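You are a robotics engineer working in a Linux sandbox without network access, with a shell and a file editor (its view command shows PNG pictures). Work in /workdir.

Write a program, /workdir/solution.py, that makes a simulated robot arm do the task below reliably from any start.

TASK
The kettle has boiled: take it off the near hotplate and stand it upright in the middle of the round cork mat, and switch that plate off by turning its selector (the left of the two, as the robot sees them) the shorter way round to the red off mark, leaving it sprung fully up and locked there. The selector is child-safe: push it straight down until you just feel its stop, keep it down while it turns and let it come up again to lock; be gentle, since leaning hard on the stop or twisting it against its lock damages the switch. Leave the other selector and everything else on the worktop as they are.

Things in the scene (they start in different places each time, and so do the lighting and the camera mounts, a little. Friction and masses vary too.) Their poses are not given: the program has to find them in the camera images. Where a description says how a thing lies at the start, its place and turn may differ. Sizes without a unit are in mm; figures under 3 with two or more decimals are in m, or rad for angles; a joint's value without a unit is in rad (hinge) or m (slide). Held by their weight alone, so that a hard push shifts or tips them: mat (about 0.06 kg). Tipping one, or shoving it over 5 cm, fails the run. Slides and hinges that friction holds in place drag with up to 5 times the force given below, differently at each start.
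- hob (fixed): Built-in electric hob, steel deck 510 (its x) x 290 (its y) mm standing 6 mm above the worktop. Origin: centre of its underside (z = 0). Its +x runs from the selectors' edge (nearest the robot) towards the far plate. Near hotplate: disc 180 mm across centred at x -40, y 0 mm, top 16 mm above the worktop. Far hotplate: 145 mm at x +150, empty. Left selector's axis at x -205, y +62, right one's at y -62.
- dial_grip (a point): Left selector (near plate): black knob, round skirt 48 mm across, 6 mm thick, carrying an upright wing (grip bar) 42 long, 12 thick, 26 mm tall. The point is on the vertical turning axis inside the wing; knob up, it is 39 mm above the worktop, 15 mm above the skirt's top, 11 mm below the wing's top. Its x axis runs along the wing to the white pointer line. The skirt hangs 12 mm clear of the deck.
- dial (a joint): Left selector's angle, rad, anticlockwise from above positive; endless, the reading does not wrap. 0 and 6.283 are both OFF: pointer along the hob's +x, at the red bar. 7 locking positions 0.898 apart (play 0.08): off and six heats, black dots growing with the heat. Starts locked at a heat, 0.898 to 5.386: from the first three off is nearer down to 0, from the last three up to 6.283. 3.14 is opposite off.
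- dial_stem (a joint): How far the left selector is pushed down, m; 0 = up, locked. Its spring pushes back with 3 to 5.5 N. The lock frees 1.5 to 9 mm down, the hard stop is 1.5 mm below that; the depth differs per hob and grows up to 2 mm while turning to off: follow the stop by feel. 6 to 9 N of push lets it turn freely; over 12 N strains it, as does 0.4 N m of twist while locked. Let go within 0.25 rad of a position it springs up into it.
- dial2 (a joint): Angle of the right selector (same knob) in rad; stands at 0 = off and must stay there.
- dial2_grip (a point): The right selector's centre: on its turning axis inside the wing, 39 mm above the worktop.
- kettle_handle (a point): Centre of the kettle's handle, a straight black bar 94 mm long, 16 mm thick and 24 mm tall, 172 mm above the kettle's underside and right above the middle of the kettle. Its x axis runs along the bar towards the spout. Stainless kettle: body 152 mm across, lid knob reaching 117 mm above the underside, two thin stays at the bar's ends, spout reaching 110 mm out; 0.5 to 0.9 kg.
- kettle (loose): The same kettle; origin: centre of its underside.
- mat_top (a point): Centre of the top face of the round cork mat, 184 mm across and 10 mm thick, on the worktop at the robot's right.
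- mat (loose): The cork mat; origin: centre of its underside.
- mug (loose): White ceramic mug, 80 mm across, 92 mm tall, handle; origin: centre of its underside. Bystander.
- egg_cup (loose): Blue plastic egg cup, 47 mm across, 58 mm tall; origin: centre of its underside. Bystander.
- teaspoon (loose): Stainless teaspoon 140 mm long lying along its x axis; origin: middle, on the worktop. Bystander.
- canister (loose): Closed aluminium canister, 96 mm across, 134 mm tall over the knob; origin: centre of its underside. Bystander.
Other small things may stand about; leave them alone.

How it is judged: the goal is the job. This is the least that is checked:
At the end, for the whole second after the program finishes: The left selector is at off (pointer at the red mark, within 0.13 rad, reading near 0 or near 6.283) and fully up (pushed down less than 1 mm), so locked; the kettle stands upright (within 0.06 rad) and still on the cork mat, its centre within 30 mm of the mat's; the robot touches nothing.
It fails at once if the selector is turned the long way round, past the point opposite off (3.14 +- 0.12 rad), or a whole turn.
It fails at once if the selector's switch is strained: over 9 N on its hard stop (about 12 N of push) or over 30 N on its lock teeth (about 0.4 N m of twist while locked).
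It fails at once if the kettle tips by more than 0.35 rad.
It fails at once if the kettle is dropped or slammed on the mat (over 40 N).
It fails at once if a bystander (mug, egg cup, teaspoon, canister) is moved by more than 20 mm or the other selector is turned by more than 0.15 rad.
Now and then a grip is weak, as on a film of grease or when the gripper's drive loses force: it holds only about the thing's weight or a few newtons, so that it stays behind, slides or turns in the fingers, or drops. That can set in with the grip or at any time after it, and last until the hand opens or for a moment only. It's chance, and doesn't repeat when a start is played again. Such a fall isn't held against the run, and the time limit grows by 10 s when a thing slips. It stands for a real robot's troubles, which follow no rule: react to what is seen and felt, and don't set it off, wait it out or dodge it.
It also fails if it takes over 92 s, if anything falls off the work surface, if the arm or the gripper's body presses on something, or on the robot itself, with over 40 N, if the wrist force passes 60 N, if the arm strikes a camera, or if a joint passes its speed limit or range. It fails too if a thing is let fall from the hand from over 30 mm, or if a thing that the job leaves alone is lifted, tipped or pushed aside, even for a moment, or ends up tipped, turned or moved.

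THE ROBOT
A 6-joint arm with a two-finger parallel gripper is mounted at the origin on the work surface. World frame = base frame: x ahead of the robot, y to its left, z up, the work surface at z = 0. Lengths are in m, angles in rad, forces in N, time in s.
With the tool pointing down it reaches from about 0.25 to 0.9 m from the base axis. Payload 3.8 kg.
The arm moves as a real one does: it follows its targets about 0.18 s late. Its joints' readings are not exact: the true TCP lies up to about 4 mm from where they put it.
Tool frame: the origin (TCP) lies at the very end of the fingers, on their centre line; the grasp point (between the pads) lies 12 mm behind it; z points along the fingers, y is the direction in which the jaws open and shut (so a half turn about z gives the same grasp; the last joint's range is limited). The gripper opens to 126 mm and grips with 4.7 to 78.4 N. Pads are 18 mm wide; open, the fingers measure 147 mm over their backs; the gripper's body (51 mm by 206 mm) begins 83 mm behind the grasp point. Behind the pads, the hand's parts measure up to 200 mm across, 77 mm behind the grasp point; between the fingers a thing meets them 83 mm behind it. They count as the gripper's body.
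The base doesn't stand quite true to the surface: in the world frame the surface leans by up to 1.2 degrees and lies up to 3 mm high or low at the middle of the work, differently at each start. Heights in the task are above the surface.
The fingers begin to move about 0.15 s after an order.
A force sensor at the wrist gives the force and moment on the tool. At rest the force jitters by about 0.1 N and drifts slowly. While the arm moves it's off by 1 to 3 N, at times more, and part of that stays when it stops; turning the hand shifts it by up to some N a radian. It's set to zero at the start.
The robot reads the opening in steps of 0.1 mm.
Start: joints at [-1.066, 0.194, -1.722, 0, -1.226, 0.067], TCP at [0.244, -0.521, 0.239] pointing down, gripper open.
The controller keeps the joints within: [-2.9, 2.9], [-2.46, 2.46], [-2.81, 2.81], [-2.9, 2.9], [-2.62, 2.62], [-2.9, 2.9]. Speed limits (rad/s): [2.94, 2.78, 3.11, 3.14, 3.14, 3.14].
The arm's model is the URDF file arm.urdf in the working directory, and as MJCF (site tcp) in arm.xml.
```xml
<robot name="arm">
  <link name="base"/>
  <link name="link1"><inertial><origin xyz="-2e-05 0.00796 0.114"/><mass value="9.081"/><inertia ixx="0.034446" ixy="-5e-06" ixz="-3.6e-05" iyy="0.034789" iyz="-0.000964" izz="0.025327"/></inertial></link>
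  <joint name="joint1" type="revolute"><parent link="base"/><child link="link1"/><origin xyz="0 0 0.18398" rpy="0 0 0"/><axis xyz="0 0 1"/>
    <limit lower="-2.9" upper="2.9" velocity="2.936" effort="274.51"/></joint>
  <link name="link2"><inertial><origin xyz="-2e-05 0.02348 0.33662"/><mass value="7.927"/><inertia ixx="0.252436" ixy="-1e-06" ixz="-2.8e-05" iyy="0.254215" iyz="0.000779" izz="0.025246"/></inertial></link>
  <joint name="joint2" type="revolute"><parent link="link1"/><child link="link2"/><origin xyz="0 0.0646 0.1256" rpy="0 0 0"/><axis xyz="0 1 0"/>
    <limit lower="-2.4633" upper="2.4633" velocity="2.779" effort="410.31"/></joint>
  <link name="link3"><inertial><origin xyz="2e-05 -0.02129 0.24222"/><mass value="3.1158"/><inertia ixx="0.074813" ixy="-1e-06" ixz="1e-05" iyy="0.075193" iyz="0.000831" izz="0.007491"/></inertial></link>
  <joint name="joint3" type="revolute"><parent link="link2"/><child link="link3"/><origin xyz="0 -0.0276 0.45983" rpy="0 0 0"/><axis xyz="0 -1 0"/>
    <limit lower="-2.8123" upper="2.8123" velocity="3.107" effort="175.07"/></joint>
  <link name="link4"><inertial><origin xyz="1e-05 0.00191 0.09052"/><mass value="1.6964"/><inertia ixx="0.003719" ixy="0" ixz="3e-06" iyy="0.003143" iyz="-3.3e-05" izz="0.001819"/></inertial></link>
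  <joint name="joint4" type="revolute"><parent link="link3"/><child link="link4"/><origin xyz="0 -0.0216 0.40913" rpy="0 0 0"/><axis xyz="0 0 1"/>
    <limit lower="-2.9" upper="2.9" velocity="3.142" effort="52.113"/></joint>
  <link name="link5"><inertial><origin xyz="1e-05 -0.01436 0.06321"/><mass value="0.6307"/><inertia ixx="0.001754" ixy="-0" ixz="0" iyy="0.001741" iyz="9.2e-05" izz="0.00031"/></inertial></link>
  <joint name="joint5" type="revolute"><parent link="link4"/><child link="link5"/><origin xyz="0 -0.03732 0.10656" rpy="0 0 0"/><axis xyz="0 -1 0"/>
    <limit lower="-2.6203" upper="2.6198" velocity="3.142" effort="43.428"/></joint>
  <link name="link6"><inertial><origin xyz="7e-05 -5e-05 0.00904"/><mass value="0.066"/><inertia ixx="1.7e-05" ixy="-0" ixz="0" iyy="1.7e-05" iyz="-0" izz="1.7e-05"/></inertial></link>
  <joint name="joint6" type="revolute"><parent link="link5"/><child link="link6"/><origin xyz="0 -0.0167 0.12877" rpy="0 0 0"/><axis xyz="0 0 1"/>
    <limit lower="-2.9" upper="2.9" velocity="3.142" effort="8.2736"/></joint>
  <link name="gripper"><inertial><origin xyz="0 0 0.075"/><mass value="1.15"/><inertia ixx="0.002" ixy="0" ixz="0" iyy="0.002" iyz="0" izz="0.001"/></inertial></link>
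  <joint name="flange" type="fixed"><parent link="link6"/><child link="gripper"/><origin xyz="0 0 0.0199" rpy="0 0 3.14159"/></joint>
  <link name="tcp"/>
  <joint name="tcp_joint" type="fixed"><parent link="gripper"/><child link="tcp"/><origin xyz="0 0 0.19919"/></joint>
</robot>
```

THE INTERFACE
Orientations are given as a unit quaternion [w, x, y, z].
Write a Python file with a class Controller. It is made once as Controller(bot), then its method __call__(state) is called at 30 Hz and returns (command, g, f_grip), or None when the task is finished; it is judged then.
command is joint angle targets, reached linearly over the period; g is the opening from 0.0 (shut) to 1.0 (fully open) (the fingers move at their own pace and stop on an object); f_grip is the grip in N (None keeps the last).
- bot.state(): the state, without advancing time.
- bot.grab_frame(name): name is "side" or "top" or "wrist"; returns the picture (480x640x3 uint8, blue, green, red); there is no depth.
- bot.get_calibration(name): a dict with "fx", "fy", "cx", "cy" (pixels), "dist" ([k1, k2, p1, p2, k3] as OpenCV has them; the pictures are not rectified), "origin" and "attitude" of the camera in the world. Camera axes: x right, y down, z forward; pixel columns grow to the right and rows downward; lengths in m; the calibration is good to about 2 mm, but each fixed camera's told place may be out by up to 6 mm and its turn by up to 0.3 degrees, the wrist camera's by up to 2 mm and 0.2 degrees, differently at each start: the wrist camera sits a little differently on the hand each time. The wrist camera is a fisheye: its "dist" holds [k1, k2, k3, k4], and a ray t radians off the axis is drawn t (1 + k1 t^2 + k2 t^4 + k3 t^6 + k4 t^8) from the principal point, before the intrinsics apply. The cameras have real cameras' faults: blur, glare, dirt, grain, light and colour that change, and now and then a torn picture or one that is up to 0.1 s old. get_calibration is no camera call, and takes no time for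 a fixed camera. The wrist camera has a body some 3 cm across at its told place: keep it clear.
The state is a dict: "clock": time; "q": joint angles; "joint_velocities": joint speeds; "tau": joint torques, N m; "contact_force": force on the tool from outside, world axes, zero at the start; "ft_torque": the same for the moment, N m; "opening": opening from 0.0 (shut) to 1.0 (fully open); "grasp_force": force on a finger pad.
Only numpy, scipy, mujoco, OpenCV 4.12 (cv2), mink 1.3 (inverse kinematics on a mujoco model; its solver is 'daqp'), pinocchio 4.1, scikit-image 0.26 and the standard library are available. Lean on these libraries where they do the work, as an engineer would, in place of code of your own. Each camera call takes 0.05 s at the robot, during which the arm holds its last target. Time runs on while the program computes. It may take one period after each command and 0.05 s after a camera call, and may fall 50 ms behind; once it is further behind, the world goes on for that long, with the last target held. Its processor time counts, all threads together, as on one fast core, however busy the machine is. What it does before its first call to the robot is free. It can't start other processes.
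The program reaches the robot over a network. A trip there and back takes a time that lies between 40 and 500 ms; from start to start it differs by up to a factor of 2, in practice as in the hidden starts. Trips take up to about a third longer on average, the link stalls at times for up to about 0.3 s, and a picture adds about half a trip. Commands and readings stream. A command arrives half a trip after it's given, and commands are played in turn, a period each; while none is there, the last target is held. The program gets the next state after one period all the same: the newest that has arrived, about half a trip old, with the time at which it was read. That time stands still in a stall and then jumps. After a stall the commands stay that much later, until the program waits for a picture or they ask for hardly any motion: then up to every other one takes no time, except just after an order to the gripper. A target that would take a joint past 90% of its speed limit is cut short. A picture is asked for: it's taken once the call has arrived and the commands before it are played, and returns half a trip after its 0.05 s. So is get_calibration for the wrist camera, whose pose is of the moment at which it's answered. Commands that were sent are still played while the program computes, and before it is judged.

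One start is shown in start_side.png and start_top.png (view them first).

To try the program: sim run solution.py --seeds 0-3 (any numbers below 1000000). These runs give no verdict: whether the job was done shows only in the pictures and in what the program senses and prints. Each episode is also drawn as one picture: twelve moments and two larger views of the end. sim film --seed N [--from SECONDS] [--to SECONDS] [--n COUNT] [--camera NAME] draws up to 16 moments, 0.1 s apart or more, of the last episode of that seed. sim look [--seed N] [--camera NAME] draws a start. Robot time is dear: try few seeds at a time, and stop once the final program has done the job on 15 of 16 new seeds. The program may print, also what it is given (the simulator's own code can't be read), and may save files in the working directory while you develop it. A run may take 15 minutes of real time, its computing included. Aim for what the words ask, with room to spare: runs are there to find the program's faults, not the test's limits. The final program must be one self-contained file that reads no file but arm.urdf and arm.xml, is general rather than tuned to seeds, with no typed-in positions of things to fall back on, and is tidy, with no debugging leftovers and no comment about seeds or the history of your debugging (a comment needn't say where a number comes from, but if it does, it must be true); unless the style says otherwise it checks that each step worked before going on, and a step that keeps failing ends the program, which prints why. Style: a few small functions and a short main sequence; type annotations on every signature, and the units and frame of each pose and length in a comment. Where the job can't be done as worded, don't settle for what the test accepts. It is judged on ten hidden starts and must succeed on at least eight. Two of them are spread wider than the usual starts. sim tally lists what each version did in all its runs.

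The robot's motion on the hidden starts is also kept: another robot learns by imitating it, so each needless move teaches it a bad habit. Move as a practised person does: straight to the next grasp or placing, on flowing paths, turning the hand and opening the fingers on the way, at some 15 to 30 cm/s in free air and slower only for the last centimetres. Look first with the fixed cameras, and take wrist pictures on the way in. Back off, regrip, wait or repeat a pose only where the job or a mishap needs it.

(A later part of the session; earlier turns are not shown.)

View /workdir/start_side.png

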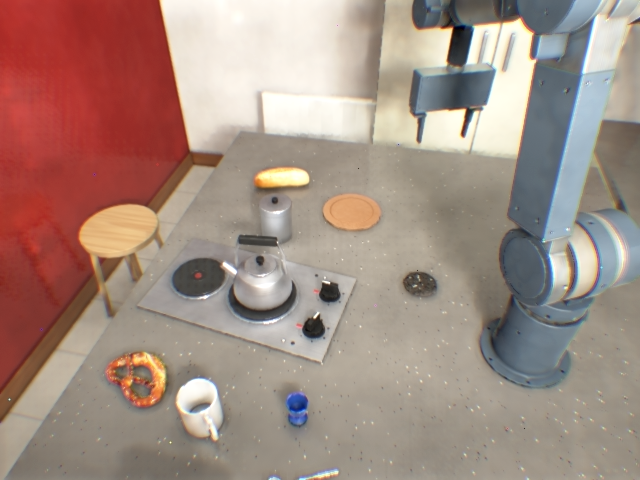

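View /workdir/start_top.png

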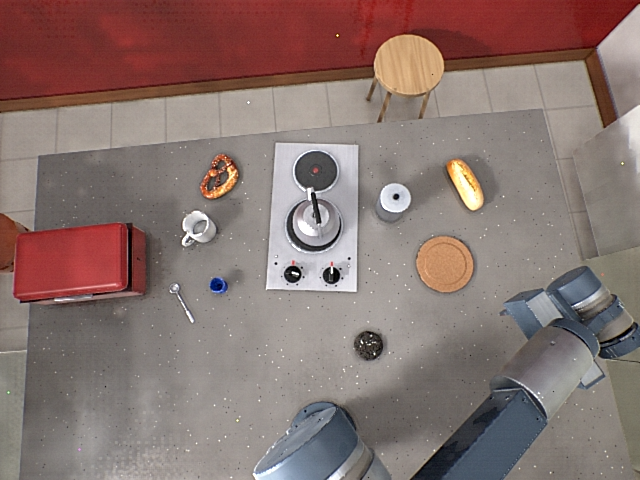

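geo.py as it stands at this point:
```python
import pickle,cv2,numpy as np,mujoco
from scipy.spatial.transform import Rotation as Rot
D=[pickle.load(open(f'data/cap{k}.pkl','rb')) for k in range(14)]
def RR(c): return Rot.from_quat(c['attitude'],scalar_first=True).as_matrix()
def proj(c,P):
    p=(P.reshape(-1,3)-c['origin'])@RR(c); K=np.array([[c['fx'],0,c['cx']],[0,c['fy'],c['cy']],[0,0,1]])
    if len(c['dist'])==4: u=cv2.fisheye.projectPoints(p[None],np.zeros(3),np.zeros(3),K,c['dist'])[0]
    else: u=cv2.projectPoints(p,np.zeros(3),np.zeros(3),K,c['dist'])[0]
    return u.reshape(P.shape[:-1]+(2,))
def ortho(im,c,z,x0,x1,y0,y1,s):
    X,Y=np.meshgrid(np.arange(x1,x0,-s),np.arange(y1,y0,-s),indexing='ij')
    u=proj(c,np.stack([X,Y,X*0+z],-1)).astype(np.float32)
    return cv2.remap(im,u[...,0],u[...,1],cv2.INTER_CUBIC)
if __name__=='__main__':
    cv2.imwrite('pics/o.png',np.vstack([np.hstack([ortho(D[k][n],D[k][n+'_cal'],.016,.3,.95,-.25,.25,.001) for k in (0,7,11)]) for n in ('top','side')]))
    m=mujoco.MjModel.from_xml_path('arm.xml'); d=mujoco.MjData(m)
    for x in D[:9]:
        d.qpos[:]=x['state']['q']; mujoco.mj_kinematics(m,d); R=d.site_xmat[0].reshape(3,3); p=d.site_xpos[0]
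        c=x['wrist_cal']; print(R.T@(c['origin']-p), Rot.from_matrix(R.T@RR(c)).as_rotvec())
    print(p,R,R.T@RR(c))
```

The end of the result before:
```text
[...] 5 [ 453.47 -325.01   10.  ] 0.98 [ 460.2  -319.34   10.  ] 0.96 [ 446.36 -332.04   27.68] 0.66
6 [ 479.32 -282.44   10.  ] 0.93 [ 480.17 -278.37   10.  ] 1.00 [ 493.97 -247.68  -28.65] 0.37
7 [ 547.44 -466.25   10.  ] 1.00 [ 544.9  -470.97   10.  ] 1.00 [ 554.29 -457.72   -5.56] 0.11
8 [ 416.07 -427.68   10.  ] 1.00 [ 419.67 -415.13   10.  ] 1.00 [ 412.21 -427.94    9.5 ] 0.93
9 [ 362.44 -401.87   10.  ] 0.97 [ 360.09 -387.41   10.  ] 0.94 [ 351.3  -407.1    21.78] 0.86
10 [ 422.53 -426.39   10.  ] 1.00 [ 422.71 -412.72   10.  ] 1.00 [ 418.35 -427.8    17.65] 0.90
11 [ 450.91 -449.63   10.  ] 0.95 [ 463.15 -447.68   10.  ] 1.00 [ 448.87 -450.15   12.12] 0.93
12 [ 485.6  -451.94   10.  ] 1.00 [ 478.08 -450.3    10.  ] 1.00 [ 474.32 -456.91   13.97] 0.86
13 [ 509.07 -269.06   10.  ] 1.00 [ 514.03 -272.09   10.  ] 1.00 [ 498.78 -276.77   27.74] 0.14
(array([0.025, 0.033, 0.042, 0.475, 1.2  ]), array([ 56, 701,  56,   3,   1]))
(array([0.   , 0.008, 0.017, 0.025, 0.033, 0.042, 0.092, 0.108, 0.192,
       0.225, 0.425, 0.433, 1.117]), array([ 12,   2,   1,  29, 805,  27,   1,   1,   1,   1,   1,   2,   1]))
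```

```bash
cd /workdir; cat > solution.py <<'E'
"""Stand the kettle on the cork mat, then push and turn the left selector to off.

Units are m, rad, N and s. A pose is [x, y, z, yaw], in the world frame unless a comment says
otherwise. The tool always points down; its yaw is the heading of its x axis, unwrapped.
"""
from __future__ import annotations

from collections import deque
from dataclasses import dataclass, replace
from typing import Any, Callable, Generator, Iterable, Sequence

import cv2
import mink
import mujoco
import numpy as np
from scipy.optimize import least_squares
from scipy.spatial.transform import Rotation

cv2.setNumThreads(1)

Array = np.ndarray
Shape = list[Array]  # convex parts, each as n x 3 points in the thing's own frame, m
Steps = Generator[None, None, Any]  # yields once per control period

PERIOD = 1 / 30  # s
TRIES = 4
UP = np.array([0., 0., 1., 0.])  # pose offset of 1 m upwards

# Robot
FULL_OPENING = 0.126  # m
ARM_OFFSET = 0.0386  # m, sideways offset of the tool from joint 1's plane
WRIST_RANGE = 2.88  # rad, usable range of joint 6
SENSOR_LEVER = 0.21  # m, from the force sensor to the TCP
CLEAR_ROWS = 305  # rows of the wrist picture above the gripper's body
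TRAVEL = 0.27  # m/s in free air
SPIN = 1.5  # rad/s of yaw in free air

# Kettle
HANDLE_HEIGHT = 0.172  # m, handle's centre above the kettle's underside
GRASP_DEPTH = 0.016  # m, TCP below the handle's centre
MAT_TOP = 0.010  # m above the worktop
SPOUT_ROOM = 0.19  # m, centre distance at which the spout safely clears the canister

# Selector
DIAL = np.array([-0.205, 0.062, 0.])  # m, left selector's axis in the hob frame
SKIRT_TOP = 0.024  # m above the worktop, knob up
NOTCH = 2 * np.pi / 7  # rad between locking positions
PRELOAD, SPRING_RATE = 3.0, 200.  # N with the knob up, and N/m of travel
STOP_STIFFNESS = 9000.  # N per m of commanded travel, arm and stop together
STOP_LOAD = 3.0  # N to rest on the stop, on top of the spring's force


class Failure(Exception):
    """A step kept failing; the message says why."""


# ---------------------------------------------------------------- shapes

def disc(x: float, y: float, radius: float, *heights: float) -> Array:
    """Points of a level circle about (x, y) at each height, m."""
    turn = np.linspace(0, 2 * np.pi, 40, endpoint=False)
    return np.array([[x + radius * np.cos(a), y + radius * np.sin(a), z] for z in heights for a in turn])


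# Hob frame: the two plates and the two knobs' skirts.
HOB = [disc(0.150, 0, 0.0725, 0.016), disc(-0.040, 0, 0.090, 0.016),
       disc(-0.205, 0.062, 0.026, 0.006, 0.020), disc(-0.205, -0.062, 0.026, 0.006, 0.020)]
# Hob axes, origin on the worktop under the left selector: bezel, heat dots, lamp, other bezel.
BEZEL = [disc(0, 0, 0.028, 0.006)]
MARKS = BEZEL + [disc(0.036 * np.cos(k * NOTCH), 0.036 * np.sin(k * NOTCH), 0.0012 + 0.0004 * k, 0.006)
                 for k in range(1, 7)] + [disc(0.033, 0.056, 0.0048, 0.006), disc(0, -0.124, 0.028, 0.006)]
# Same origin, x along the wing: the white line on the wing's top.
POINTER = [np.array([[x, y, 0.050] for x in (0.001, 0.021) for y in (-0.0022, 0.0022)])]
# Origin at the centre of the bar, x along it.
HANDLE = [np.array([[x, 0.008 * np.cos(a), 0.012 * np.sin(a)]
                    for x in (-0.047, 0.047) for a in np.arange(16) * np.pi / 8])]
# Origins at the centres of the undersides.
MAT = [disc(0, 0, 0.092, 0.006, MAT_TOP)]
CANISTER_KNOB = [disc(0, 0, 0.009, 0.119, 0.133)]
# Tool frame, jaws fully open: the ends of the fingers.
FINGERTIPS = [np.array([[x, side * y, z] for x in (-0.009, 0.009)
                        for y, z in ((0.064, 0), (0.0705, 0), (0.064, -0.03), (0.072, -0.03))])
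              for side in (-1, 1)]


def place(pose: Array, points: Array | Sequence[float]) -> Array:
    """Carry points (m) from a thing's frame into the frame its pose is given in."""
    cos, sin = np.cos(pose[3]), np.sin(pose[3])
    return np.asarray(points) @ np.array([[cos, sin, 0], [-sin, cos, 0], [0, 0, 1]]) + pose[:3]


def wrap(angle: float, period: float = 2 * np.pi) -> float:
    """The equivalent angle nearest zero, rad."""
    return (angle + period / 2) % period - period / 2


# ---------------------------------------------------------------- vision

@dataclass
class View:
    """A picture with its camera; origin (m) and axes (columns) are in the frame of the poses sought."""
    image: Array
    origin: Array
    axes: Array
    matrix: Array
    dist: Array

    @property
    def lens(self) -> Any:
        return cv2.fisheye if len(self.dist) == 4 else cv2

    def project(self, points: Array) -> Array:
        """Pixels of n x 3 points, m."""
        local = (points[None] - self.origin) @ self.axes
        return self.lens.projectPoints(local, np.zeros(3), np.zeros(3), self.matrix, self.dist)[0].reshape(-1, 2)

    def plan(self, centre: Array, half: int, step: float) -> Array:
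        """The picture laid on the level plane about centre (m): x by column, y by row, step m a pixel."""
        corner = centre - np.array([half, half, 0]) * step
        rays = self.axes.T @ np.c_[[step, 0, 0], [0, step, 0], corner - self.origin]
        maps = self.lens.initUndistortRectifyMap(self.matrix, self.dist, np.linalg.inv(rays), np.eye(3),
                                                 (2 * half + 1, 2 * half + 1), cv2.CV_32FC1)
        return cv2.remap(self.image, *maps, cv2.INTER_LINEAR, borderMode=cv2.BORDER_REPLICATE)


def make_view(image: Array, calibration: dict[str, Any]) -> View:
    """A view in the world frame, as the robot tells it."""
    fx, fy, cx, cy = (calibration[key] for key in ("fx", "fy", "cx", "cy"))
    axes = Rotation.from_quat(calibration["attitude"], scalar_first=True).as_matrix()
    return View(image, np.array(calibration["origin"]), axes,
                np.array([[fx, 0, cx], [0, fy, cy], [0, 0, 1]]), np.array(calibration["dist"]))


def shade(view: View, sign: int = -1) -> View:
    """Log brightness, so that contrast hardly depends on the light: dark things stand out, or with +1 white ones."""
    grey = cv2.cvtColor(view.image, cv2.COLOR_BGR2GRAY).astype(np.float32)
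    return replace(view, image=sign * np.log(cv2.GaussianBlur(grey, (0, 0), 0.6) + 20))


def warmth(view: View) -> View:
    """Log of red over blue, in which cork stands out."""
    blue, _, red = cv2.split(cv2.GaussianBlur(view.image.astype(np.float32), (0, 0), 0.8) + 10)
    return replace(view, image=np.log(red / blue))


def slopes(image: Array) -> Array:
    """Smoothed gradient, as two channels."""
    smooth = cv2.GaussianBlur(image, (0, 0), 1)
    return np.dstack([cv2.Sobel(smooth, cv2.CV_32F, 1, 0), cv2.Sobel(smooth, cv2.CV_32F, 0, 1)]) / 8


def search(views: list[View], shape: Shape, centre: Array, reach: float, yaws: Iterable[float],
           step: float) -> tuple[Array, float]:
    """The pose within reach (m) of centre (m) at which the shape's outline matches best, and the match, 0..1."""
    points = np.vstack(shape)
    half, span = int(np.linalg.norm(points[:, :2], axis=1).max() / step) + 10, int(reach / step)
    level = centre + [0, 0, points[:, 2].mean()]
    fields = [slopes(view.plan(level, span + half, step)) for view in views]
    fields = [field / (np.linalg.norm(field, axis=2, keepdims=True) + 0.02) for field in fields]
    found = []
    for yaw in yaws:
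        score = 0
        for view, field in zip(views, fields):
            mask = np.zeros((2 * half + 1, 2 * half + 1), np.uint8)
            for part in shape:
                rays = place(np.r_[centre, yaw], part) - view.origin
                flat = view.origin + rays * (level[2] - view.origin[2]) / rays[:, 2:] - level
                hull = cv2.convexHull(np.int32(16 * (flat[:, :2] / step + half)))
                cv2.fillConvexPoly(mask, hull, 255, cv2.LINE_AA, shift=4)
            edges = slopes(mask.astype(np.float32))
            score += cv2.matchTemplate(field, edges, cv2.TM_CCORR) / np.linalg.norm(edges, axis=2).sum()
        _, peak, _, (column, row) = cv2.minMaxLoc(score / len(views))
        found.append((np.r_[centre + np.array([column - span, row - span, 0]) * step, yaw], peak))
    return max(found, key=lambda candidate: candidate[1])


def outline(view: View, part: Array, pose: Array) -> tuple[Array, Array]:
    """Points along a part's silhouette (m, its own frame) and their outward normals in the picture."""
    pixels = view.project(place(pose, part))
    ring = cv2.convexHull(pixels.astype(np.float32), returnPoints=False)[:, 0]
    ring = np.r_[ring, ring[0]]
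    sides = np.diff(pixels[ring], axis=0)
    lengths = np.linalg.norm(sides, axis=1)
    arc = np.r_[0, np.cumsum(lengths)]
    count = int(np.clip(arc[-1] / 2, 16, 90))
    along = (np.arange(count) + 0.5) * arc[-1] / count
    side = np.searchsorted(arc, along) - 1
    points = np.stack([np.interp(along, arc, part[ring, axis]) for axis in range(3)], axis=1)
    return points, (sides[side] / lengths[side, None])[:, ::-1] * [1, -1]


def find_edges(view: View, shape: Shape, pose: Array, reach: int) -> tuple[Array, Array, Array]:
    """Outline points (m, own frame) with an edge within reach pixels, their normals and the edges' pixels."""
    points, normals = map(np.vstack, zip(*(outline(view, part, pose) for part in shape)))
    pixels = view.project(place(pose, points))
    offsets = np.arange(-reach - 1, reach + 1.1, 0.25)
    probes = (pixels[:, None] + normals[:, None] * offsets[:, None]).astype(np.float32)
    profiles = cv2.remap(view.image, probes, None, cv2.INTER_CUBIC, borderMode=cv2.BORDER_REPLICATE)
    drops = profiles[:, :-8] - profiles[:, 8:]
    peak = drops.argmax(axis=1)
    seen = (drops.max(axis=1) > 0.08) & (0 < peak) & (peak < drops.shape[1] - 1) & (pixels[:, 1] < len(view.image))
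    return points[seen], normals[seen], (pixels + normals * offsets[4 + peak, None])[seen]


def refine(views: list[View], shape: Shape, guess: Array, free: str, reaches: Sequence[int] = (3, 2, 2)) -> Array:
    """Fit the shape's outline to the pictures' edges; free names which of the pose's "xyza" may change."""
    scale = np.array([0.001, 0.001, 0.001, 0.01]) * [axis in free for axis in "xyza"]
    change = np.zeros(5)  # scaled change of pose, and the pixels by which blur has swollen the outline

    def misfit(x: Array) -> Array:
        pose = guess + scale * x[:4]
        errors = [((view.project(place(pose, points)) - edges) * normals).sum(axis=1) + x[4]
                  for view, (points, normals, edges) in zip(views, found) if len(points)]
        return np.concatenate(errors + [0.05 * x])

    for reach in reaches:
        found = [find_edges(view, shape, guess + scale * change[:4], reach) for view in views]
        change = least_squares(misfit, change, loss="cauchy", f_scale=reach / 4, max_nfev=6).x
    return guess + scale * change[:4]


# ---------------------------------------------------------------- robot

class Robot:
    """The arm's targets and senses. Motions are generators that update the targets once a period."""

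    def __init__(self, bot: Any) -> None:
        self.bot = bot
        model = mujoco.MjModel.from_xml_path("arm.xml")
        self.measured, self.commanded = mink.Configuration(model), mink.Configuration(model)
        self.task = mink.FrameTask("tcp", "site", position_cost=1., orientation_cost=1.)
        self.lifts: deque[float] = deque(maxlen=3)  # latest upward forces on the tool, N
        self.backlog = 0  # periods by which a stall of the link may have delayed the commands
        self.state = {"clock": -1.}
        self.sense(bot.state())
        self.commanded.update(self.state["q"])
        self.target = self.pose.copy()  # commanded TCP pose
        self.opening, self.grip = FULL_OPENING, 20.  # commanded, m and N
        self.camera: View | None = None  # wrist camera in the tool frame

    def sense(self, state: dict[str, Any]) -> None:
        stalled = state["clock"] <= self.state["clock"]
        self.backlog = self.backlog + 1 if stalled else max(self.backlog - 1, 0)
        self.state = state
        self.lifts.append(state["contact_force"][2])
        self.measured.update(state["q"])
        tool = self.measured.get_transform_frame_to_world("tcp", "site")
        self.axes = tool.rotation().as_matrix()  # tool axes in the world
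        near = state["q"][0] - state["q"][5]
        yaw = near + wrap(np.arctan2(self.axes[1, 0], self.axes[0, 0]) - near)
        self.pose = np.r_[tool.translation(), yaw]  # measured TCP pose

    @property
    def lift(self) -> float:
        """Smoothed upward force on the tool, N."""
        return float(np.mean(self.lifts))

    @property
    def gap(self) -> float:
        """Measured opening, m."""
        return self.state["opening"] * FULL_OPENING

    def command(self) -> tuple[Array, float, float]:
        attitude = mink.SO3.from_rpy_radians(np.pi, 0, self.target[3])
        self.task.set_target(mink.SE3.from_rotation_and_translation(attitude, self.target[:3]))
        for _ in range(2):
            self.commanded.integrate_inplace(mink.solve_ik(self.commanded, [self.task], 1., "daqp", 1e-8), 1.)
        return self.commanded.q, self.opening / FULL_OPENING, self.grip

    def calibrate_camera(self) -> None:
        """Find the wrist camera's place on the hand from where it sees the open fingers."""
        told = make_view(self.bot.grab_frame("wrist"), self.bot.get_calibration("wrist"))
        self.sense(self.bot.state())
        self.camera = replace(told, origin=(told.origin - self.pose[:3]) @ self.axes, axes=self.axes.T @ told.axes)
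        shift = refine([shade(self.camera)], FINGERTIPS, np.zeros(4), "xyz", (4, 2, 2))[:3]
        if np.abs(shift).max() < 0.004:
            self.camera.origin -= shift

    def look(self) -> Generator[None, None, View]:
        """Let the arm catch up with its target and take a wrist picture, placed in the world."""
        yield from self.wait(0.25)
        image = self.bot.grab_frame("wrist")[:CLEAR_ROWS]
        self.sense(self.bot.state())
        return replace(self.camera, image=image, origin=self.pose[:3] + self.axes @ self.camera.origin,
                       axes=self.axes @ self.camera.axes)

    def wait(self, seconds: float, until: Callable[[], bool] = bool) -> Steps:
        for _ in range(round(seconds / PERIOD)):
            if until():
                return
            yield

    def path(self, *legs: tuple[Array, float], blend: float = 0.55) -> Array:
        """One pose a period along straight legs of (end pose, speed in m/s), blended over blend seconds."""
        corners = np.array([self.target] + [end for end, _ in legs])
        spans = [max(np.linalg.norm(leg[:3]) / speed, abs(leg[3]) / SPIN, 1e-3)
                 for leg, (_, speed) in zip(np.diff(corners, axis=0), legs)]
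        times = np.r_[0, np.cumsum(spans)]
        window = np.hanning(round(blend / PERIOD) + 2)[1:-1]
        ticks = np.arange(2 - len(window), times[-1] / PERIOD + len(window)) * PERIOD
        return np.stack([np.convolve(np.interp(ticks, times, axis), window / window.sum(), "valid")
                         for axis in corners.T], axis=1)

    def move(self, *legs: tuple[Array, float], blend: float = 0.55, until: Callable[[], bool] = bool) -> Steps:
        """Follow a path, or brake as soon as until() holds."""
        step = np.zeros(4)
        for pose in self.path(*legs, blend=blend):
            if until():
                for share in np.linspace(1, 0, 10):
                    self.target = self.target + share * step
                    yield
                return
            step, self.target = pose - self.target, pose
            yield

    def creep(self, speed: float, floor: float, felt: Callable[[], bool]) -> Generator[None, None, bool]:
        """Sink at speed (m/s) until felt(), or to the height floor (m); never sink blind while the link stalls."""
        while not felt():
            if self.target[2] < floor:
                return False
            if not self.backlog:
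                self.target = self.target - UP * speed * PERIOD
            yield
        return True


# ---------------------------------------------------------------- survey

@dataclass
class Scene:
    """World poses; dial is on the worktop under the left selector, with the hob's yaw, which is off."""
    handle: Array
    mat: Array
    dial: Array
    setting: float  # rad from off to the pointer, the shorter way
    canister: Array | None


def read_scene(views: list[View]) -> Scene | None:
    """Find everything in the top and side views, which are first made to agree on where the hob is."""
    hob, hob_match = search([shade(views[0])], HOB, np.array([0.6, 0, 0]), 0.3, np.arange(-0.9, 0.91, 0.05), 0.005)
    hobs = [refine([view], HOB, search([view], HOB, hob[:3], 0.04, hob[3:], 0.003)[0], "xya")
            for view in map(shade, views)]
    hob = np.r_[np.mean(hobs, axis=0)[:3], hobs[0][3]]
    views = [replace(view, origin=view.origin + (hob - own)[:3]) for view, own in zip(views, hobs)]
    dark, warm = [shade(view) for view in views], [warmth(view) for view in views]
    handle, handle_match = search(dark, HANDLE, place(hob, [-0.040, 0, 0.016 + HANDLE_HEIGHT]), 0.05,
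                                  np.arange(-np.pi / 2, np.pi / 2, 0.08), 0.003)
    mat, mat_match = search(warm, MAT, place(hob, [-0.15, -0.35, 0]), 0.35, [0], 0.005)
    canister, canister_match = search(dark, CANISTER_KNOB, place(hob, [0, -0.38, 0]), 0.22, [0], 0.003)
    dial = np.r_[place(hob, DIAL), hob[3]]
    pointer, _ = search([shade(views[0], 1)], POINTER, dial[:3], 0.004, hob[3] + NOTCH * np.arange(1, 7), 0.001)
    if min(hob_match, handle_match, mat_match) < 0.38:
        return None
    return Scene(refine(dark, HANDLE, handle, "xya"), refine(warm, MAT, mat, "xy"), dial,
                 wrap(pointer[3] - hob[3]), canister if canister_match > 0.6 else None)


def survey(bot: Any) -> Scene:
    for _ in range(TRIES):
        scene = read_scene([make_view(bot.grab_frame(name), bot.get_calibration(name)) for name in ("top", "side")])
        if scene:
            return scene
    raise Failure("the fixed cameras don't show the hob, the kettle and the mat")


# ---------------------------------------------------------------- kettle

def sight_handle(robot: Robot, guess: Array, reach: float, turn: float) -> Generator[None, None, tuple[Array, View]]:
    """The handle's pose in a wrist picture, within reach (m) and turn (rad) of a guess, and that picture."""
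    for _ in range(TRIES):
        view = shade((yield from robot.look()))
        handle, match = search([view], HANDLE, guess[:3], reach, guess[3] + np.arange(-turn, turn + 0.01, 0.06), 0.002)
        if match > 0.4:
            return refine([view], HANDLE, handle, "xya"), view
    raise Failure("the wrist camera doesn't show the kettle's handle")


def grasp_kettle(robot: Robot, guess: Array) -> Generator[None, None, Array]:
    """Close the jaws across the handle; returns the pose at which the handle was found."""
    robot.opening = 0.07
    yield from robot.move((np.r_[place(guess, [-0.015, 0, 0.055]), guess[3]], TRAVEL))
    handle, _ = yield from sight_handle(robot, guess, 0.03, 0.12)
    robot.opening = 0.045
    yield from robot.move((handle - UP * GRASP_DEPTH, 0.2))
    robot.opening, robot.grip = 0., 55.
    yield from robot.wait(1.2, until=lambda: robot.gap < 0.019)
    return handle


def carry_plan(scene: Scene, start: Array) -> tuple[float, float]:
    """The underside's height (m) on the way to the mat, and the yaw (rad) to land in, clear of the canister."""
    over_canister, over_knobs = 0.165, 0.075
    if scene.canister is None:
        return over_canister, start[3]
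    way = np.linspace(start[:2], scene.mat[:2], 20)
    close = np.linalg.norm(way - scene.canister[:2], axis=1).min() < SPOUT_ROOM
    dx, dy = (scene.canister - scene.mat)[:2]
    aim = wrap(start[3] - np.arctan2(dy, dx), np.pi)
    dodge = np.copysign(max(0.7 - abs(aim), 0), aim) if np.hypot(dx, dy) < SPOUT_ROOM else 0.
    return over_canister if close else over_knobs, start[3] + dodge


def carry_kettle(robot: Robot, scene: Scene) -> Generator[None, None, Array | None]:
    """Carry the kettle to just above the mat; returns None, or the TCP pose at which it left the jaws."""
    held: list[Array] = [robot.pose]

    def lost() -> bool:
        if robot.gap > 0.010:
            held.append(robot.pose)
        return robot.gap <= 0.010

    height, yaw = carry_plan(scene, robot.target)
    hang = HANDLE_HEIGHT - GRASP_DEPTH  # m, TCP above the underside
    start, end = robot.target, np.r_[scene.mat[:2], MAT_TOP + 0.04 + hang, yaw]
    yield from robot.move((start + UP * 0.01, 0.06), (np.r_[start[:2], height + hang, start[3]], 0.2),
                          (np.r_[end[:2], height + hang, yaw], TRAVEL), (end, 0.2), until=lost)
    return held[-1] if lost() else None


def set_kettle_down(robot: Robot, empty: float) -> Generator[None, None, bool]:
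    """Lower the kettle until the mat takes its weight; empty is the unloaded sensor's reading, N."""
    view = shade((yield from robot.look()))
    handle = refine([view], HANDLE, robot.pose + UP * GRASP_DEPTH, "yz", (6, 3, 2, 2))
    hang = HANDLE_HEIGHT - (handle[2] - robot.pose[2])  # m, TCP above the underside, after any sliding
    loaded = robot.lift
    if robot.gap < 0.010 or empty - loaded < 2.5:
        return False
    landing = MAT_TOP + hang  # m, TCP height at which the mat is expected
    yield from robot.move((np.r_[robot.target[:2], landing + 0.012, robot.target[3]], 0.12), blend=0.4)
    yield from robot.creep(0.006, landing - 0.02, lambda: robot.lift > loaded + 2.5 and robot.pose[2] < landing + 0.016)
    robot.target = np.r_[robot.target[:2], robot.target[2] + 0.001, robot.target[3]]
    return robot.gap > 0.010 and robot.lift > loaded + 2.5


def find_lost_kettle(robot: Robot, lost_at: Array) -> Generator[None, None, Array]:
    """The handle's pose after the kettle has left the jaws at the TCP pose lost_at."""
    guess = np.r_[lost_at[:2], MAT_TOP + HANDLE_HEIGHT, lost_at[3]]
    above = np.r_[place(guess, [-0.05, 0, 0.13]), guess[3]]
    yield from robot.move((np.r_[robot.target[:2], above[2], robot.target[3]], TRAVEL), (above, TRAVEL))
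    handle, _ = yield from sight_handle(robot, guess, 0.12, 0.72)
    return handle


def move_kettle(robot: Robot, scene: Scene) -> Steps:
    guess = scene.handle
    for attempt in range(TRIES):
        empty = robot.lift
        handle = yield from grasp_kettle(robot, guess)
        if attempt == 0:  # the close look shows how far the fixed cameras are out
            error = (handle - guess) * [1, 1, 0, 0]
            scene.mat, scene.dial = scene.mat + error, scene.dial + error
        lost_at = yield from carry_kettle(robot, scene)
        placed = lost_at is None and (yield from set_kettle_down(robot, empty))
        robot.opening = 0.07
        yield from robot.wait(0.2)
        if placed:
            return
        print("the kettle slipped; looking for it")
        guess = yield from find_lost_kettle(robot, robot.pose if lost_at is None else lost_at)
        if np.linalg.norm((guess - scene.mat)[:2]) < 0.012:
            return
    raise Failure("the kettle keeps slipping from the jaws")


# ---------------------------------------------------------------- selector

def yaw_limits(dial: Array) -> Array:
    """The lowest and highest tool yaw (rad) that joint 6 allows over the selector."""
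    heading = np.arctan2(dial[1], dial[0]) + np.arcsin(ARM_OFFSET / np.hypot(*dial[:2]))
    return heading + np.array([-WRIST_RANGE, WRIST_RANGE])


def turn_yaws(dial: Array, setting: float, yaw: float) -> Array:
    """Tool yaws (rad) to grip the wing at and to end at: the pair that fits joint 6 best, else nearest yaw."""
    def cost(pair: Array) -> float:
        return 200 * np.abs(pair - np.clip(pair, *limits)) @ [2, 1] + abs(pair[0] - yaw)

    limits = yaw_limits(dial)
    return np.clip(min((dial[3] + flip + np.array([setting, 0]) for flip in (-np.pi, 0, np.pi)), key=cost), *limits)


def over_dial(dial: Array, yaw: float) -> Array:
    """The TCP pose from which the wrist camera sees the selector clear of the fingers."""
    return np.r_[place(np.r_[dial[:3], yaw], [-0.015, 0, 0.075]), yaw]


def sight_dial(robot: Robot, guess: Array) -> Generator[None, None, tuple[Array, float]]:
    """The selector's pose (as Scene.dial) and setting (rad from off) from a wrist picture."""
    for _ in range(TRIES):
        view = yield from robot.look()
        dark, light = [shade(view)], [shade(view, 1)]
        dial, bezel_match = search(dark, MARKS[:-1], guess[:3], 0.025, guess[3:], 0.001)
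        dial = refine(dark, MARKS, dial, "xyza", (3, 2, 2))
        pointer, match = search(light, POINTER, dial[:3], 0.003, dial[3] + np.arange(42) * NOTCH / 6, 0.001)
        if bezel_match > 0.35 and match > 0.5:
            return dial, wrap(refine(light, POINTER, pointer, "xya", (2, 2))[3] - dial[3])
    raise Failure("the wrist camera doesn't show the selector")


class Push:
    """Force control of the fingertips on the knob's skirt, from the moment they feel its spring."""

    def __init__(self, robot: Robot, zero: float) -> None:
        self.robot, self.zero = robot, zero  # zero: the sensor's reading without a load, N
        self.top = robot.pose[2]  # m, TCP height with the knob up
        self.moment = robot.state["ft_torque"].copy()  # N m, before the jaws shut
        self.sunk: deque[float] = deque(maxlen=12)  # m, steps down that may not have been felt yet

    def load(self) -> float:
        """The force on the stop, N."""
        return self.robot.lift - self.zero - PRELOAD - SPRING_RATE * (self.top - self.robot.pose[2])

    def jammed(self) -> bool:
        """Whether the wing resists turning, or is prising the jaws open."""
        return abs(self.robot.state["ft_torque"][2] - self.moment[2]) > 0.22 or self.robot.gap > 0.016

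    def follow(self, yaw: float) -> None:
        """Set one period's target: at this yaw (rad), resting on the stop and yielding sideways to the stem."""
        missing = (STOP_LOAD - self.load()) / STOP_STIFFNESS - sum(self.sunk)
        self.sunk.append(0. if self.robot.backlog else float(np.clip(0.2 * missing, -1e-4, 4e-5)))
        mx, my, _ = self.robot.state["ft_torque"] - self.moment
        side = np.array([-my, mx]) / SENSOR_LEVER  # N, world x and y
        give = 1.5e-4 * PERIOD * (side - np.clip(side, -1.5, 1.5))
        self.robot.target = np.r_[self.robot.target[:3] + np.r_[give, -self.sunk[-1]], yaw]


def push_dial(robot: Robot, dial: Array, yaw: float) -> Generator[None, None, Push | None]:
    """Put the fingertips on the skirt, hold the wing lightly and push to the stop; None if that isn't felt."""
    zero, skirt = robot.lift, dial[2] + SKIRT_TOP
    robot.opening, robot.grip = 0.022, 10.
    yield from robot.move((np.r_[dial[:2], skirt + 0.032, yaw], 0.15), (np.r_[dial[:2], skirt + 0.004, yaw], 0.1))
    if not (yield from robot.creep(0.005, skirt - 0.008, lambda: robot.lift > zero + 2 and robot.pose[2] < skirt + 0.006)):
        return None
    push = Push(robot, zero)
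    robot.opening = 0.
    yield from robot.wait(1., until=lambda: robot.gap < 0.0135)
    yield from robot.wait(0.1)
    push.zero += np.clip(push.load(), -0.8, 0.8)
    if not (yield from robot.creep(0.0015, push.top - 0.015, lambda: push.load() > 1.2)):
        return None
    push.sunk.extend([0.0015 * PERIOD] * 7)
    steady = 0
    for _ in range(round(6 / PERIOD)):
        steady = steady + 1 if abs(push.load() - STOP_LOAD) < 1.3 else 0
        if steady > 5:
            return push
        push.follow(yaw)
        yield
    return None


def turn_dial(robot: Robot, push: Push, end: float) -> Steps:
    """Turn the pushed knob to the tool yaw end (rad), following its stop; give up if it jams."""
    start = robot.target[3]
    ticks = round(max(abs(end - start) / 0.75, 2.) / PERIOD)
    rate = np.convolve(np.ones(ticks), np.hanning(14))
    for yaw in start + (end - start) * np.r_[np.cumsum(rate) / rate.sum(), np.ones(30)]:
        if push.jammed():
            robot.target[3] = robot.pose[3]
            return
        if abs(robot.pose[3] - end) < 0.015:
            return
        push.follow(yaw)
        yield


def switch_off(robot: Robot, scene: Scene) -> Steps:
    dial, setting = scene.dial, scene.setting
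    hover = over_dial(dial, turn_yaws(dial, setting, robot.target[3])[0])
    clear = np.r_[robot.target[:2], max(robot.target[2], MAT_TOP + HANDLE_HEIGHT + 0.045), robot.target[3]]
    yield from robot.move((clear, 0.2), (clear + 0.3 * (hover - clear) * [1, 1, 0, 1], TRAVEL), (hover, TRAVEL))
    dial, setting = yield from sight_dial(robot, dial)
    for _ in range(TRIES):
        if abs(wrap(setting, NOTCH)) < 0.2:  # locked in a position
            setting -= wrap(setting, NOTCH)
        start, end = turn_yaws(dial, setting, robot.target[3])
        if abs(start - robot.target[3]) > 0.2:
            yield from robot.move((over_dial(dial, start), TRAVEL))
        push = yield from push_dial(robot, dial, start)
        if push:
            yield from turn_dial(robot, push, end)
        robot.opening = 0.022
        yield from robot.wait(0.2)
        yield from robot.move((robot.target + UP * 0.012, 0.035), (np.r_[robot.target[:2], dial[2] + 0.06, robot.target[3]], 0.15),
                              (over_dial(dial, robot.target[3]), 0.15))
        dial, setting = yield from sight_dial(robot, dial)
        if abs(setting) < 0.12:
            return
        print(f"the selector stands {setting:.2f} rad from off; trying again")
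    raise Failure("the selector won't turn to off")


# ---------------------------------------------------------------- main sequence

def job(robot: Robot) -> Steps:
    scene = survey(robot.bot)
    robot.calibrate_camera()
    yield from move_kettle(robot, scene)
    yield from switch_off(robot, scene)
    print("done: the kettle is on the mat and the plate is off")


class Controller:
    def __init__(self, bot: Any) -> None:
        self.robot = Robot(bot)
        self.steps = job(self.robot)

    def __call__(self, state: dict[str, Any]) -> tuple[Array, float, float] | None:
        self.robot.sense(state)
        try:
            next(self.steps)
        except StopIteration:
            return None
        except Failure as failure:
            print(f"stopped: {failure}")
            return None
        return self.robot.command()
E
cat > devtail.py <<'E'

# ---- development logging
import pickle, os, time
_LOG,_PICS,_EV=[],[],[]
np.set_printoptions(precision=4,suppress=True,linewidth=200)
_s,_r=search,refine
def _name(shape):
    for n in 'HOB MARKS POINTER HANDLE MAT CANISTER_KNOB FINGERTIPS'.split():
        if globals()[n][0] is shape[0]: return n
def search(views,shape,*a):
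    r=_s(views,shape,*a); _EV.append((len(_LOG),'search',_name(shape),r)); return r
def refine(views,shape,*a):
    r=_r(views,shape,*a); _EV.append((len(_LOG),'refine',_name(shape),r)); return r
_look=Robot.look
def _l(self):
    v=yield from _look(self); _PICS.append((len(_LOG),dict(v.__dict__),self.pose.copy())); return v
Robot.look=_l
_rs=read_scene
def read_scene(views):
    _PICS.extend((0,dict(v.__dict__),None) for v in views); return _rs(views)
_C=Controller
class Controller(_C):
    def __call__(self,state):
        try: out=super().__call__(state)
        except Exception:
            import traceback; traceback.print_exc(); print(traceback.format_exc()); out=None
        g=self.steps; tags=[]; push=None
        while g is not None and g.gi_frame is not None:
            tags.append(g.gi_code.co_name); push=g.gi_frame.f_locals.get('push') or push; g=g.gi_yieldfrom
        r=self.robot
        _LOG.append(dict(r.state,tag='/'.join(tags[2:]) or '/'.join(tags[1:]),cmd=r.target.copy(),p=r.pose.copy(),load=push.load() if push else 0.,backlog=r.backlog))
        if out is None:
            n='%d_%d'%(time.time()%1e5,abs(_PICS[0][1]['origin'][0])*1e6%1000)
            pickle.dump((_LOG,_PICS,_EV),open(f'/workdir/log/{n}.pkl','wb')); print('log',n)
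        return out
E
cat > pl.py <<'E'
import pickle,sys,numpy as np
np.set_printoptions(precision=2,suppress=True,linewidth=200,floatmode='fixed')
L,P,E=pickle.load(open(f'log/{sys.argv[1]}.pkl','rb')); step=int(sys.argv[2]); tags=sys.argv[3:]
for i,l in enumerate(L):
    if (not tags or any(t in l['tag'] for t in tags)) and i%step==0: print('%.2f'%l['clock'],l['tag'],l['cmd']*[1e3,1e3,1e3,1],(l['p']-l['cmd'])*[1e3,1e3,1e3,1],l['contact_force'],l['ft_torque'],'%.1f %.1f L%.1f b%d'%(l['opening']*126,l['grasp_force'],l['load'],l['backlog']))
E
cat > ev.py <<'E'
import pickle,sys,numpy as np
np.set_printoptions(precision=4,suppress=True,linewidth=200)
L,P,E=pickle.load(open(f'log/{sys.argv[1]}.pkl','rb'))
for e in E: print(e[0],*e[1:],L[min(e[0],len(L)-1)]['p'] if e[0] else '')
E
mkdir -p old; mv log/r*.pkl old; python - <<'E'
from solution import *
from geo import D
import time
np.set_printoptions(precision=3,suppress=True,linewidth=200)
for d in D:
    t=time.process_time(); s=read_scene([make_view(d[n],d[n+'_cal']) for n in('top','side')]); print(s,turn_yaws(s.dial,s.setting,0),carry_plan(s,s.handle)[0],round(time.process_time()-t,2))
E
```

```text
Scene(handle=array([ 0.648, -0.005,  0.188,  0.17 ]), mat=array([ 0.44 , -0.322,  0.   ,  0.   ]), dial=array([ 0.485,  0.078,  0.   , -0.15 ]), setting=np.float64(2.6927937030769655), canister=array([ 0.753, -0.323,  0.   ,  0.   ])) [ 2.543 -0.15 ] 0.075 0.33
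Scene(handle=array([ 0.644, -0.018,  0.188,  0.449]), mat=array([ 0.396, -0.371,  0.   ,  0.   ]), dial=array([0.476, 0.038, 0.   , 0.097]), setting=np.float64(0.8975979010256552), canister=array([ 0.696, -0.307,  0.   ,  0.   ])) [0.995 0.097] 0.075 0.3
Scene(handle=array([ 0.633, -0.008,  0.188,  0.254]), mat=array([ 0.504, -0.39 ,  0.   ,  0.   ]), dial=array([0.455, 0.059, 0.   , 0.046]), setting=np.float64(1.7951958020513104), canister=array([ 0.689, -0.361,  0.   ,  0.   ])) [1.841 0.046] 0.165 0.3
Scene(handle=array([0.66 , 0.044, 0.188, 0.31 ]), mat=array([ 0.52 , -0.359,  0.   ,  0.   ]), dial=array([0.487, 0.108, 0.   , 0.039]), setting=np.float64(1.7951958020513104), canister=array([ 0.742, -0.278,  0.   ,  0.   ])) [1.834 0.039] 0.165 0.3
Scene(handle=array([ 0.653,  0.011,  0.188, -0.224]), mat=array([ 0.387, -0.469,  0.   ,  0.   ]), dial=array([0.488, 0.068, 0.   , 0.026]), setting=np.float64(0.8975979010256552), canister=array([ 0.723, -0.263,  0.   ,  0.   ])) [0.924 0.026] 0.075 0.29
Scene(handle=array([ 0.62 ,  0.004,  0.188, -0.437]), mat=array([ 0.455, -0.321,  0.   ,  0.   ]), dial=array([0.451, 0.051, 0.   , 0.115]), setting=np.float64(0.8975979010256552), canister=array([ 0.714, -0.341,  0.   ,  0.   ])) [1.012 0.115] 0.075 0.3
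Scene(handle=array([ 0.654,  0.077,  0.188, -0.132]), mat=array([ 0.48, -0.28,  0.  ,  0.  ]), dial=array([ 0.493,  0.159,  0.   , -0.131]), setting=np.float64(-0.8975979010256552), canister=array([ 0.738, -0.303,  0.   ,  0.   ])) [-1.029 -0.131] 0.075 0.3
Scene(handle=array([ 0.625,  0.058,  0.188, -0.085]), mat=array([ 0.546, -0.467,  0.   ,  0.   ]), dial=array([0.448, 0.11 , 0.   , 0.083]), setting=np.float64(1.7951958020513104), canister=array([ 0.713, -0.338,  0.   ,  0.   ])) [1.878 0.083] 0.165 0.29
Scene(handle=array([0.635, 0.063, 0.188, 0.363]), mat=array([ 0.418, -0.426,  0.   ,  0.   ]), dial=array([ 0.478,  0.136,  0.   , -0.079]), setting=np.float64(1.7951958020513104), canister=array([ 0.693, -0.3  ,  0.   ,  0.   ])) [ 1.717 -0.079] 0.075 0.3
Scene(handle=array([0.662, 0.002, 0.188, 0.679]), mat=array([ 0.358, -0.393,  0.   ,  0.   ]), dial=array([0.484, 0.041, 0.   , 0.079]), setting=np.float64(-2.6927937030769655), canister=array([ 0.766, -0.317,  0.   ,  0.   ])) [-2.613  0.079] 0.075 0.3
Scene(handle=array([ 0.66 , -0.029,  0.188,  0.374]), mat=array([ 0.422, -0.419,  0.   ,  0.   ]), dial=array([ 0.498,  0.066,  0.   , -0.109]), setting=np.float64(1.7951958020513104), canister=array([ 0.719, -0.273,  0.   ,  0.   ])) [ 1.686 -0.109] 0.165 0.31
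Scene(handle=array([ 0.599, -0.041,  0.188, -0.318]), mat=array([ 0.457, -0.448,  0.   ,  0.   ]), dial=array([0.433, 0.013, 0.   , 0.104]), setting=np.float64(2.6927937030769655), canister=array([ 0.701, -0.304,  0.   ,  0.   ])) [2.797 0.104] 0.165 0.31
Scene(handle=array([ 0.64 ,  0.048,  0.188, -0.292]), mat=array([ 0.482, -0.451,  0.   ,  0.   ]), dial=array([0.466, 0.099, 0.   , 0.024]), setting=np.float64(-2.6927937030769655), canister=array([ 0.744, -0.332,  0.   ,  0.   ])) [0.472 3.165] 0.075 0.31
Scene(handle=array([0.655, 0.054, 0.188, 0.042]), mat=array([ 0.51 , -0.268,  0.   ,  0.   ]), dial=array([0.491, 0.095, 0.   , 0.071]), setting=np.float64(0.8975979010256552), canister=array([ 0.865, -0.214,  0.   ,  0.   ])) [0.968 0.071] 0.075 0.3
```

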